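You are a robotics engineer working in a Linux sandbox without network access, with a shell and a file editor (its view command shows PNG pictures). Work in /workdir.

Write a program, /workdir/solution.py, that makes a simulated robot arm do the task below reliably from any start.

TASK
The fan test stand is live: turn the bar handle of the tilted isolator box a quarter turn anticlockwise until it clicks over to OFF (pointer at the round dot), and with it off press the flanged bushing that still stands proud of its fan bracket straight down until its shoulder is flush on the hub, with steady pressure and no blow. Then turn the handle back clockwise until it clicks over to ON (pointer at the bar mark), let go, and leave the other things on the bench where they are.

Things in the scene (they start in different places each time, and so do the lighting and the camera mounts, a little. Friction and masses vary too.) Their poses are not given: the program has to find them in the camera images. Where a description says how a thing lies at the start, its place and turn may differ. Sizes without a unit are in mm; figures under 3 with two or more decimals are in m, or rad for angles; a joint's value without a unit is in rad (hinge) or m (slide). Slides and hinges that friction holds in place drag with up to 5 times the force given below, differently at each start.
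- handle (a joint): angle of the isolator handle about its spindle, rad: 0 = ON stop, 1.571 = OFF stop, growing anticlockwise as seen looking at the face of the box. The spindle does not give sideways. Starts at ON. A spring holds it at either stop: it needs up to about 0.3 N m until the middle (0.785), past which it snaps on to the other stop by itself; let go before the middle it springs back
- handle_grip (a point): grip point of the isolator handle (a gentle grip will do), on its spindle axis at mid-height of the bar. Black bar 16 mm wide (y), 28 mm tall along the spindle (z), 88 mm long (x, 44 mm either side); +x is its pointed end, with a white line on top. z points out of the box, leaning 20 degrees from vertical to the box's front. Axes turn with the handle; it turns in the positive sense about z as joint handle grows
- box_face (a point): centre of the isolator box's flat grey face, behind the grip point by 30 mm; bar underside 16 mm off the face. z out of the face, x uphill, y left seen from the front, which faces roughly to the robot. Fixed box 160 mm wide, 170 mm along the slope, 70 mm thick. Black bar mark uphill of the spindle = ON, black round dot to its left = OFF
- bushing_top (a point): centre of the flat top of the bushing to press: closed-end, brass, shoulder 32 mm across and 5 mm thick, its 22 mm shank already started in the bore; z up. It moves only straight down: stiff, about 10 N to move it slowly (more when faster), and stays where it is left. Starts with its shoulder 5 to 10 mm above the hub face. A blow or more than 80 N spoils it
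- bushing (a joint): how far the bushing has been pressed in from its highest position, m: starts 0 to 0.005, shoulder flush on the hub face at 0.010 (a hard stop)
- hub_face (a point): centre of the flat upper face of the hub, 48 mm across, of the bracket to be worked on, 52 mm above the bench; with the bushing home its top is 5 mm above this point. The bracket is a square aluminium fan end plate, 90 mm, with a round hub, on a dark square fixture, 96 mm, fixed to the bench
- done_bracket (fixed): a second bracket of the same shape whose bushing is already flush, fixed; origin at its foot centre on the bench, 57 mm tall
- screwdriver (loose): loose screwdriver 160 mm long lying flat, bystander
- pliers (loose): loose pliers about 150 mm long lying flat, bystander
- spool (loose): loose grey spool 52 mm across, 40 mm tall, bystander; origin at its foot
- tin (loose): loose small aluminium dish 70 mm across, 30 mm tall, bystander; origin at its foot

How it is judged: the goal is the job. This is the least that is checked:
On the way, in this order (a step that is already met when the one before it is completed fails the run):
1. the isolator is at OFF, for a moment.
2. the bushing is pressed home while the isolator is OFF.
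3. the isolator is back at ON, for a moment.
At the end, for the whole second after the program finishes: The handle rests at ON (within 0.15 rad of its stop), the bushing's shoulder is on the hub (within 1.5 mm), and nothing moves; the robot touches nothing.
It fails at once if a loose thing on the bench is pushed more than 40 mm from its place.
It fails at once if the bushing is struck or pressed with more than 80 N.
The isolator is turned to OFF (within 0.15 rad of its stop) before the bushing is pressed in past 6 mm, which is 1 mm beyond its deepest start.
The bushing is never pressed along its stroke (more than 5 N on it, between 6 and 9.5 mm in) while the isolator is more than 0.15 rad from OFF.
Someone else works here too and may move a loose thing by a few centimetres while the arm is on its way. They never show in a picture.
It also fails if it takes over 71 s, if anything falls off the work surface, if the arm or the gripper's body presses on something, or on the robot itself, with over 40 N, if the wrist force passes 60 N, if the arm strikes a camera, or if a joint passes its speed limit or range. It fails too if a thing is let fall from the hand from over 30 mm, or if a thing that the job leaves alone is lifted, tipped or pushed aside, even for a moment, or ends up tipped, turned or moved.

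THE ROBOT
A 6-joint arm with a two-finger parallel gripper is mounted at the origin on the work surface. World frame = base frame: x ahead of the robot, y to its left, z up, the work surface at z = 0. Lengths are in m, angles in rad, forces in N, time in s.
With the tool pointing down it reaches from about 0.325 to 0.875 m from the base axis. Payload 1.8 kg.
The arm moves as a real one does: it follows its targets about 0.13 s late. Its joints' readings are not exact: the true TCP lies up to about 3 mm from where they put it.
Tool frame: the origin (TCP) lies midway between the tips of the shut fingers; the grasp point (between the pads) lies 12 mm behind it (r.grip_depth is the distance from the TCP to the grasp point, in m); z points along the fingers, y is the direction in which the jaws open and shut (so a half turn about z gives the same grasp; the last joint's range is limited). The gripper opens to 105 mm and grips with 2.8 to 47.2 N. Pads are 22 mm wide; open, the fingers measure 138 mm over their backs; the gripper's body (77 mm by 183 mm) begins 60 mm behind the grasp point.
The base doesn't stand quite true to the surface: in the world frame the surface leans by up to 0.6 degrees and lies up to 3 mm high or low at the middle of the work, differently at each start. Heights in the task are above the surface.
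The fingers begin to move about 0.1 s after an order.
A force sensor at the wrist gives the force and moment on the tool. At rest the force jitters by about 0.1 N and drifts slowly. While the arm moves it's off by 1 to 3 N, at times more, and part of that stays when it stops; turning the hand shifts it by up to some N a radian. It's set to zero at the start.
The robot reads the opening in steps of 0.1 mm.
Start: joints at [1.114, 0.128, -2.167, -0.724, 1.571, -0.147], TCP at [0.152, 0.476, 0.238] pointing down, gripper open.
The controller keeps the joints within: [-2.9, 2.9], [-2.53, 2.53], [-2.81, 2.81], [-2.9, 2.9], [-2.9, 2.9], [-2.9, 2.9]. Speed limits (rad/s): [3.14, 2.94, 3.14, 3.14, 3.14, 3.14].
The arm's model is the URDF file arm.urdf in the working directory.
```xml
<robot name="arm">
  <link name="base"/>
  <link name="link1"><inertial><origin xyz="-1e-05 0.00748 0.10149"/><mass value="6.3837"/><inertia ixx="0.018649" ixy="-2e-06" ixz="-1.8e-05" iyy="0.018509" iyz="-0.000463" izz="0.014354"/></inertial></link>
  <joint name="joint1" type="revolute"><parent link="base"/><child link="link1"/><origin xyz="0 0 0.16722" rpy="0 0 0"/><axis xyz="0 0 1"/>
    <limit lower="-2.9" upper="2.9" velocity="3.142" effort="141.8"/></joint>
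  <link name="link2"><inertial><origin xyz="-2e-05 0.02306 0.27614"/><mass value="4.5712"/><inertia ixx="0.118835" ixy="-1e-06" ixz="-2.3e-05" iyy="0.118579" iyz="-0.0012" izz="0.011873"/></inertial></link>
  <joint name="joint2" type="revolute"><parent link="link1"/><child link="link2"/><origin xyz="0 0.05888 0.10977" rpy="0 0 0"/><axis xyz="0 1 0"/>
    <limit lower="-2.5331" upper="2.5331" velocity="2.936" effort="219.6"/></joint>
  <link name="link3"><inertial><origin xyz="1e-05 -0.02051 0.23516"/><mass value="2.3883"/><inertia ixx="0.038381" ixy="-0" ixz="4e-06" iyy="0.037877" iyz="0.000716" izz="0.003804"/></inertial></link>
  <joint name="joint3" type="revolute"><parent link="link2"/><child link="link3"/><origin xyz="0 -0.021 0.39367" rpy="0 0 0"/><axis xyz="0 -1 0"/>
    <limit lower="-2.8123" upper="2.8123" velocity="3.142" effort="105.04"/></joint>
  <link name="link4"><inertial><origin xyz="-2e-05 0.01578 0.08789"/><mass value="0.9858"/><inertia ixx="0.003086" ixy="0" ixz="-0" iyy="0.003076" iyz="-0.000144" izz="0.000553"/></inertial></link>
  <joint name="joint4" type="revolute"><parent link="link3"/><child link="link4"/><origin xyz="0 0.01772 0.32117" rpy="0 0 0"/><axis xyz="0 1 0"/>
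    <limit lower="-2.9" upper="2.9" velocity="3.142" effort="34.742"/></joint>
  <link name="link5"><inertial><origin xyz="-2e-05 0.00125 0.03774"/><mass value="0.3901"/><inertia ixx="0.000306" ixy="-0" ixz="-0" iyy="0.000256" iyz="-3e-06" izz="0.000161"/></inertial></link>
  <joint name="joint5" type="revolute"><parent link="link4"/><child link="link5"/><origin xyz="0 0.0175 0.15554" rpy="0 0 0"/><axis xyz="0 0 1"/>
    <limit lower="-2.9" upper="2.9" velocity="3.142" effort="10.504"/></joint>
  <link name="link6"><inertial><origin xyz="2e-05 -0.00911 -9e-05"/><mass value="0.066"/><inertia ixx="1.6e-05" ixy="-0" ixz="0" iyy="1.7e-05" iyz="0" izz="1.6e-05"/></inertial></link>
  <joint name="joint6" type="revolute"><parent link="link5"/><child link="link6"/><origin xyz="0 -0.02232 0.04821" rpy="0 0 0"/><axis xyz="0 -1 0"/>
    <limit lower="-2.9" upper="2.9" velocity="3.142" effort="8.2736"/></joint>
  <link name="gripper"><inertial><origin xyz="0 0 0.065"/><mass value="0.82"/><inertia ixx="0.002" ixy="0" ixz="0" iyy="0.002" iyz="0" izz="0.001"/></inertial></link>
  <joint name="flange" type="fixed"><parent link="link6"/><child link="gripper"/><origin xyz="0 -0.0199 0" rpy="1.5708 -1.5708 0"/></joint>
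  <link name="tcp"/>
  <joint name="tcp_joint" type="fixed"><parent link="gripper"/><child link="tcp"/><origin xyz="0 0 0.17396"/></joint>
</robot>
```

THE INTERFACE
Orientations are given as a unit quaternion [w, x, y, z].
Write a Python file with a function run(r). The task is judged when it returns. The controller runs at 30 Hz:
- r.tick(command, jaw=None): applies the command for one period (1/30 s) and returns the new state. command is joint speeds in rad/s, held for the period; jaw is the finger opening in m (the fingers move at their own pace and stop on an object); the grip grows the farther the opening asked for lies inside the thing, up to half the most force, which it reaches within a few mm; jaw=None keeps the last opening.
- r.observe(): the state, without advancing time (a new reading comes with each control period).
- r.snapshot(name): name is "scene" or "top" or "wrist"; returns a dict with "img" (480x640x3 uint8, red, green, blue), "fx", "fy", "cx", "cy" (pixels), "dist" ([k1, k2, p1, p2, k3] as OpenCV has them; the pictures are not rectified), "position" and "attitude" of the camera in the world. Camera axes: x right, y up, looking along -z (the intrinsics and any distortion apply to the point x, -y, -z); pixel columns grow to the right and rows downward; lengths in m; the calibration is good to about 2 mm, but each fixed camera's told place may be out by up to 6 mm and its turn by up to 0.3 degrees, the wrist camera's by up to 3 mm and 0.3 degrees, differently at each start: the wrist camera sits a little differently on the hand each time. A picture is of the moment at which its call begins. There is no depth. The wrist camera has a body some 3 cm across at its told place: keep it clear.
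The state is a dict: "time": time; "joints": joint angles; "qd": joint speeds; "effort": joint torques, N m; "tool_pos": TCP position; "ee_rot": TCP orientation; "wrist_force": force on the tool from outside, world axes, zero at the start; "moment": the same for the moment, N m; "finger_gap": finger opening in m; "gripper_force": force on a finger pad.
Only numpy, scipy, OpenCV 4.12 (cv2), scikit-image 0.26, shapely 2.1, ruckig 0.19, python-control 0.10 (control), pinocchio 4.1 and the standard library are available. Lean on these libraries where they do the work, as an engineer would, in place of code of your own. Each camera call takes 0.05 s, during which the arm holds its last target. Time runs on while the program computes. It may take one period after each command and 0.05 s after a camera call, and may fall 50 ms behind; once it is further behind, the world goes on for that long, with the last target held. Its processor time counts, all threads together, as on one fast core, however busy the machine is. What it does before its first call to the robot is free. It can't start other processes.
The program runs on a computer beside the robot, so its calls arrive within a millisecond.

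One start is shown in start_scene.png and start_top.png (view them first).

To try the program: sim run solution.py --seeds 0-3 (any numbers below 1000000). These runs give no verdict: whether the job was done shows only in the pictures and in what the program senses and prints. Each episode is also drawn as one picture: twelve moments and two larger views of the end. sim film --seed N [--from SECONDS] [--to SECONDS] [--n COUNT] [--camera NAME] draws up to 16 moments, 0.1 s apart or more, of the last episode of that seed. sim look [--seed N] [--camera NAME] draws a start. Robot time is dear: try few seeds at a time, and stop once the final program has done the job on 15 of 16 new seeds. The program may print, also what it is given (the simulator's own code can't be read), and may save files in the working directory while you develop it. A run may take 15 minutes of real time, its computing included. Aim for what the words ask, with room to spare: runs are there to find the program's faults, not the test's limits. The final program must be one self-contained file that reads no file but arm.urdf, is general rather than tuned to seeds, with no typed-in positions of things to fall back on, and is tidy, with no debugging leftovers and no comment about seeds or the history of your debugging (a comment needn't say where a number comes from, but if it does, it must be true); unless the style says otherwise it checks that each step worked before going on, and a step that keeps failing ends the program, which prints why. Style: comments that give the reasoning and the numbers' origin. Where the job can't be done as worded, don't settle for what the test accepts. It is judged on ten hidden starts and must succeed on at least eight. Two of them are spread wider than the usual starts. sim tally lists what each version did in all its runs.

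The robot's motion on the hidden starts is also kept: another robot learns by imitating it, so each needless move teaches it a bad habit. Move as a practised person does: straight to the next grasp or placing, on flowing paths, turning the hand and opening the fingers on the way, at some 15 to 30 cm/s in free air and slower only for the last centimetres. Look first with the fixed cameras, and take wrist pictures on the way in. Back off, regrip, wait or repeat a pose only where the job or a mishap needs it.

View /workdir/start_scene.png

View /workdir/start_top.png

```bash
cd /workdir; ls -la; cat arm.urdf | head -50; sim --help; nproc; which python python3; python3 -c "import cv2, pinocchio, ruckig; print('ok')"
```

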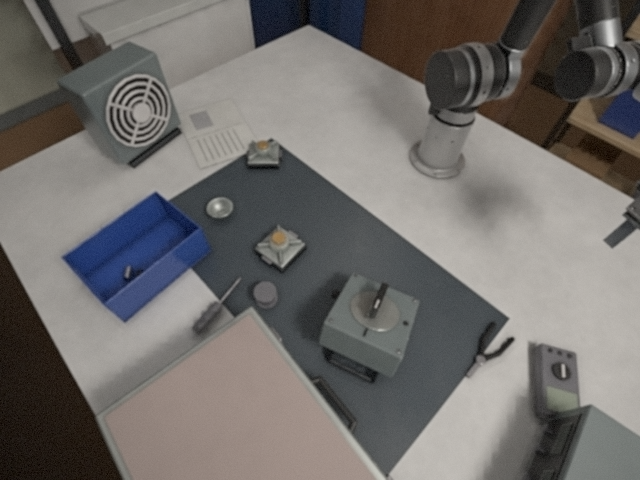

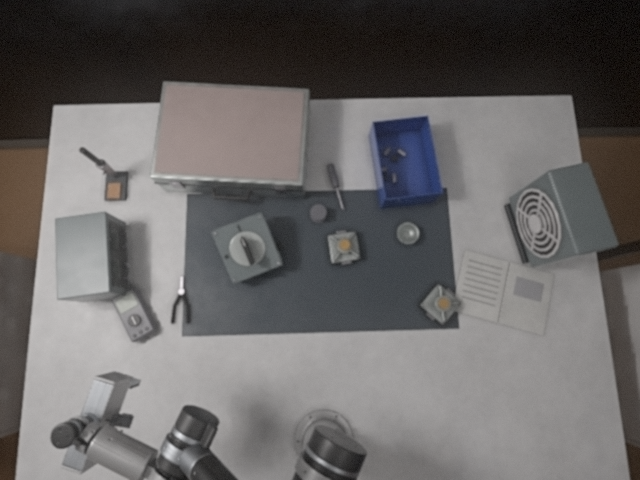

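```text
total 800
drwxr-xr-x  3 agent agent   4096 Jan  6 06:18 .
drwxr-xr-x 23 root  root    4096 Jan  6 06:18 ..
-rw-r--r--  1 agent agent   3051 Jan  1  1970 arm.urdf
drwxr-xr-x  2 agent agent   4096 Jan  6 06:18 pics
-rw-r--r--  1 agent agent 422638 Jan  1  1970 start_scene.png
-rw-r--r--  1 agent agent 376746 Jan  1  1970 start_top.png
<robot name="arm">
  <link name="base"/>
  <link name="link1"><inertial><origin xyz="-1e-05 0.00748 0.10149"/><mass value="6.3837"/><inertia ixx="0.018649" ixy="-2e-06" ixz="-1.8e-05" iyy="0.018509" iyz="-0.000463" izz="0.014354"/></inertial></link>
  <joint name="joint1" type="revolute"><parent link="base"/><child link="link1"/><origin xyz="0 0 0.16722" rpy="0 0 0"/><axis xyz="0 0 1"/>
    <limit lower="-2.9" upper="2.9" velocity="3.142" effort="141.8"/></joint>
  <link name="link2"><inertial><origin xyz="-2e-05 0.02306 0.27614"/><mass value="4.5712"/><inertia ixx="0.118835" ixy="-1e-06" ixz="-2.3e-05" iyy="0.118579" iyz="-0.0012" izz="0.011873"/></inertial></link>
  <joint name="joint2" type="revolute"><parent link="link1"/><child link="link2"/><origin xyz="0 0.05888 0.10977" rpy="0 0 0"/><axis xyz="0 1 0"/>
    <limit lower="-2.5331" upper="2.5331" velocity="2.936" effort="219.6"/></joint>
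  <link name="link3"><inertial><origin xyz="1e-05 -0.02051 0.23516"/><mass value="2.3883"/><inertia ixx="0.038381" ixy="-0" ixz="4e-06" iyy="0.037877" iyz="0.000716" izz="0.003804"/></inertial></link>
  <joint name="joint3" type="revolute"><parent link="link2"/><child link="link3"/><origin xyz="0 -0.021 0.39367" rpy="0 0 0"/><axis xyz="0 -1 0"/>
    <limit lower="-2.8123" upper="2.8123" velocity="3.142" effort="105.04"/></joint>
  <link name="link4"><inertial><origin xyz="-2e-05 0.01578 0.08789"/><mass value="0.9858"/><inertia ixx="0.003086" ixy="0" ixz="-0" iyy="0.003076" iyz="-0.000144" izz="0.000553"/></inertial></link>
  <joint name="joint4" type="revolute"><parent link="link3"/><child link="link4"/><origin xyz="0 0.01772 0.32117" rpy="0 0 0"/><axis xyz="0 1 0"/>
    <limit lower="-2.9" upper="2.9" velocity="3.142" effort="34.742"/></joint>
  <link name="link5"><inertial><origin xyz="-2e-05 0.00125 0.03774"/><mass value="0.3901"/><inertia ixx="0.000306" ixy="-0" ixz="-0" iyy="0.000256" iyz="-3e-06" izz="0.000161"/></inertial></link>
  <joint name="joint5" type="revolute"><parent link="link4"/><child link="link5"/><origin xyz="0 0.0175 0.15554" rpy="0 0 0"/><axis xyz="0 0 1"/>
    <limit lower="-2.9" upper="2.9" velocity="3.142" effort="10.504"/></joint>
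  <link name="link6"><inertial><origin xyz="2e-05 -0.00911 -9e-05"/><mass value="0.066"/><inertia ixx="1.6e-05" ixy="-0" ixz="0" iyy="1.7e-05" iyz="0" izz="1.6e-05"/></inertial></link>
  <joint name="joint6" type="revolute"><parent link="link5"/><child link="link6"/><origin xyz="0 -0.02232 0.04821" rpy="0 0 0"/><axis xyz="0 -1 0"/>
    <limit lower="-2.9" upper="2.9" velocity="3.142" effort="8.2736"/></joint>
  <link name="gripper"><inertial><origin xyz="0 0 0.065"/><mass value="0.82"/><inertia ixx="0.002" ixy="0" ixz="0" iyy="0.002" iyz="0" izz="0.001"/></inertial></link>
  <joint name="flange" type="fixed"><parent link="link6"/><child link="gripper"/><origin xyz="0 -0.0199 0" rpy="1.5708 -1.5708 0"/></joint>
  <link name="tcp"/>
  <joint name="tcp_joint" type="fixed"><parent link="gripper"/><child link="tcp"/><origin xyz="0 0 0.17396"/></joint>
</robot>usage: sim [-h] {run,look,film,tally} ...

positional arguments:
  {run,look,film,tally}

options:
  -h, --help            show this help message and exit
4
/bin/python
/bin/python3
ok
```

```bash
cd /workdir; sim run --help; sim look --help; sim film --help; sim tally --help; ls pics; sim look --seed 1; sim look --seed 1 --camera wrist; ls pics
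```

```text
usage: sim run [-h] [--seeds SEEDS] [--film] program

positional arguments:
  program

options:
  -h, --help     show this help message and exit
  --seeds SEEDS
  --film
usage: sim look [-h] [--seed SEED] [--camera CAMERA]

options:
  -h, --help       show this help message and exit
  --seed SEED
  --camera CAMERA
usage: sim film [-h] [--seed SEED] [--from START] [--to STOP] [--n N]
                [--camera CAMERA]

options:
  -h, --help       show this help message and exit
  --seed SEED
  --from START
  --to STOP
  --n N
  --camera CAMERA
usage: sim tally [-h] [program]

positional arguments:
  program

options:
  -h, --help  show this help message and exit
picture: /workdir/pics/look_1.png
picture: /workdir/pics/look_2.png
look_1.png
look_2.png
```

View /workdir/pics/look_1.png

View /workdir/pics/look_2.png

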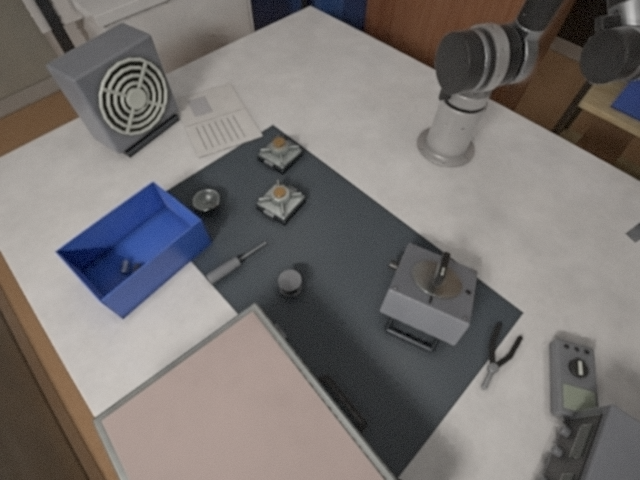

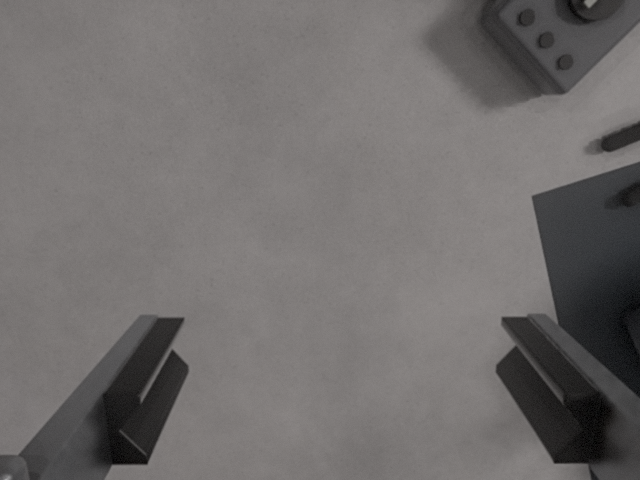

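```bash
cd /workdir; mkdir -p dev/data; cat > dev/cap.py <<'E'
import pickle, glob, numpy as np, os
def run(r):
    s=r.observe()
    d={'state':s}
    for n in ('top','scene','wrist'): d[n]=r.snapshot(n)
    k=int(abs(d['top']['position'][0])*1e7)%100000
    pickle.dump(d,open('/workdir/dev/data/cap_%05d.pkl'%k,'wb'))
    print(k)
    for n in ('top','scene','wrist'): print(n,{a:np.round(b,4).tolist() for a,b in d[n].items() if a!='img'})
    print(s, [a for a in dir(r) if not a.startswith('_')], r.grip_depth, os.getcwd())
E
time sim run dev/cap.py --seeds 0-3; ls dev/data
```

```text
seed 0: ran (1.45 s)
  peaks (forces smoothed over 0.04 s; joint_speed as a share of its limit): {'wrist_N': 0.01, 'joint_speed': 0.0}
  printed:
    63720
    top {'fx': 406.2746, 'fy': 406.2746, 'cx': 322.9273, 'cy': 248.098, 'dist': [-0.0116, 0.0, 0.0, 0.0, 0.0], 'position': [0.3264, -0.011, 1.2753], 'attitude': [-0.6943, -0.0745, 0.0709, 0.7123]}
    scene {'fx': 354.8255, 'fy': 354.8255, 'cx': 315.5248, 'cy': 244.4006, 'dist': [-0.0324, 0.0, 0.0, 0.0, 0.0], 'position': [0.8372, 0.3192, 0.7864], 'attitude': [0.3342, 0.0985, 0.2493, 0.9036]}
    wrist {'fx': 501.3206, 'fy': 501.3206, 'cx': 316.9804, 'cy': 245.7509, 'dist': [0.0078, 0.0, 0.0, 0.0, 0.0], 'position': [0.1671, 0.5557, 0.3911], 'attitude': [0.9772, -0.146, 0.0234, -0.1526]}
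    {'time': 0.0, 'joints': array([ 1.1142912 ,  0.12880508, -2.16787254, -0.72373789,  1.57080524,
           -0.14672501]), 'qd': array([ 0.00041865, -0.00048039, -0.00100261, -0.00205553, -0.00090693,
            0.0003489 ]), 'effort': array([-1.49512650e-02, -1.68064141e+01,  1.26513625e+01, -3.29131137e+00,
           -1.05391856e-02,  1.57744319e-03]), 'tool_pos': array([0.15217253, 0.47569237, 0.23759167]), 'ee_rot': array([ 4.94535907e-04,  8.07727595e-01,  5.89554904e-01, -9.50782433e-04]), 'wrist_force': array([0., 0., 0.]), 'moment': array([-8.53928778e-05, -1.20150507e-03,  7.26802913e-04]), 'gripper_force': 0.0, 'finger_gap': 0.105336} ['MotionError', 'grip_depth', 'observe', 'snapshot', 'tick'] 0.0115 /workdir
seed 1: ran (1.45 s)
  peaks (forces smoothed over 0.04 s; joint_speed as a share of its limit): {'wrist_N': 0.01, 'joint_speed': 0.0}
  printed:
    93700
    top {'fx': 406.2746, 'fy': 406.2746, 'cx': 322.9273, 'cy': 248.098, 'dist': [-0.0116, 0.0, 0.0, 0.0, 0.0], 'position': [0.3194, 0.0074, 1.2956], 'attitude': [-0.689, -0.0741, 0.0709, 0.7174]}
    scene {'fx': 354.8255, 'fy': 354.8255, 'cx': 315.5248, 'cy': 244.4006, 'dist': [-0.0324, 0.0, 0.0, 0.0, 0.0], 'position': [0.846, 0.3026, 0.741], 'attitude': [0.3602, 0.1067, 0.2499, 0.8924]}
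    wrist {'fx': 501.3206, 'fy': 501.3206, 'cx': 316.9804, 'cy': 245.7509, 'dist': [0.0078, 0.0, 0.0, 0.0, 0.0], 'position': [0.1671, 0.5557, 0.3911], 'attitude': [0.9772, -0.146, 0.0234, -0.1526]}
    {'time': 0.0, 'joints': array([ 1.11430755,  0.12880757, -2.16789436, -0.72374897,  1.57081102,
           -0.14669439]), 'qd': array([-0.00011968,  0.00022671, -0.00101985, -0.00051748,  0.00071961,
            0.0008982 ]), 'effort': array([-1.47808789e-01, -2.53961850e+01,  1.92945658e+01, -3.29736765e+00,
           -9.97777893e-03,  3.65320707e-03]), 'tool_pos': array([0.15216051, 0.47568906, 0.23758301]), 'ee_rot': array([ 4.95077225e-04,  8.07731798e-01,  5.89549132e-01, -9.57978805e-04]), 'wrist_force': array([0., 0., 0.]), 'moment': array([0.01392613, 0.00928355, 0.00524752]), 'gripper_force': 0.0, 'finger_gap': 0.105336} ['MotionError', 'grip_depth', 'observe', 'snapshot', 'tick'] 0.0115 /workdir
seed 2: ran (1.45 s)
  peaks (forces smoothed over 0.04 s; joint_speed as a share of its limit): {'wrist_N': 0.01, 'joint_speed': 0.0}
  printed:
    77907
    top {'fx': 406.2746, 'fy': 406.2746, 'cx': 322.9273, 'cy': 248.098, 'dist': [-0.0116, 0.0, 0.0, 0.0, 0.0], 'position': [0.3178, 0.0146, 1.298], 'attitude': [-0.6666, -0.0727, 0.0769, 0.7379]}
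    scene {'fx': 354.8255, 'fy': 354.8255, 'cx': 315.5248, 'cy': 244.4006, 'dist': [-0.0324, 0.0, 0.0, 0.0, 0.0], 'position': [0.855, 0.3244, 0.7699], 'attitude': [0.3401, 0.0939, 0.262, 0.8982]}
    wrist {'fx': 501.3206, 'fy': 501.3206, 'cx': 316.9804, 'cy': 245.7509, 'dist': [0.0078, 0.0, 0.0, 0.0, 0.0], 'position': [0.1671, 0.5557, 0.3911], 'attitude': [0.9772, -0.146, 0.0234, -0.1526]}
    {'time': 0.0, 'joints': array([ 1.11431677,  0.12881781, -2.16787954, -0.72373914,  1.57079583,
           -0.146685  ]), 'qd': array([-8.56194289e-05, -4.47007528e-04,  3.87076835e-04,  6.05394966e-05,
            7.12522238e-04, -5.14493814e-04]), 'effort': array([ 1.68700903e-02, -1.68591189e+01,  1.91487729e+01, -3.28924364e+00,
           -9.40258355e-03, -2.97704901e-03]), 'tool_pos': array([0.15216076, 0.47569246, 0.23758252]), 'ee_rot': array([ 5.03030486e-04,  8.07731841e-01,  5.89549069e-01, -9.56764111e-04]), 'wrist_force': array([0., 0., 0.]), 'moment': array([-0.00021378,  0.00202316,  0.00152565]), 'gripper_force': 0.0, 'finger_gap': 0.105336} ['MotionError', 'grip_depth', 'observe', 'snapshot', 'tick'] 0.0115 /workdir
seed 3: ran (1.45 s)
  peaks (forces smoothed over 0.04 s; joint_speed as a share of its limit): {'wrist_N': 0.01, 'joint_speed': 0.0}
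  printed:
    2264
    top {'fx': 406.2746, 'fy': 406.2746, 'cx': 322.9273, 'cy': 248.098, 'dist': [-0.0116, 0.0, 0.0, 0.0, 0.0], 'position': [0.3202, 0.0031, 1.2952], 'attitude': [0.7117, 0.0709, -0.0636, -0.696]}
    scene {'fx': 354.8255, 'fy': 354.8255, 'cx': 315.5248, 'cy': 244.4006, 'dist': [-0.0324, 0.0, 0.0, 0.0, 0.0], 'position': [0.8479, 0.3121, 0.7704], 'attitude': [0.3476, 0.0924, 0.2541, 0.8978]}
    wrist {'fx': 501.3206, 'fy': 501.3206, 'cx': 316.9804, 'cy': 245.7509, 'dist': [0.0078, 0.0, 0.0, 0.0, 0.0], 'position': [0.1671, 0.5557, 0.3911], 'attitude': [0.9772, -0.146, 0.0234, -0.1526]}
    {'time': 0.0, 'joints': array([ 1.11430035,  0.12881566, -2.16789122, -0.72374026,  1.57081937,
           -0.1467007 ]), 'qd': array([-0.00055603,  0.00058379, -0.00012726,  0.00049859, -0.00036805,
           -0.00089695]), 'effort': array([ 1.66615832e-01, -1.68638011e+01,  1.26318170e+01, -3.28469178e+00,
            3.72703984e-04, -5.34958725e-04]), 'tool_pos': array([0.15216194, 0.47568799, 0.23757864]), 'ee_rot': array([ 4.94552714e-04,  8.07732057e-01,  5.89548764e-01, -9.65964092e-04]), 'wrist_force': array([0., 0., 0.]), 'moment': array([-0.01096327,  0.00171715,  0.00835757]), 'gripper_force': 0.0, 'finger_gap': 0.105336} ['MotionError', 'grip_depth', 'observe', 'snapshot', 'tick'] 0.0115 /workdir
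4 run
cap_02264.pkl
cap_63720.pkl
cap_77907.pkl
cap_93700.pkl

real	0m10.963s
user	0m0.068s
sys	0m0.032s
```

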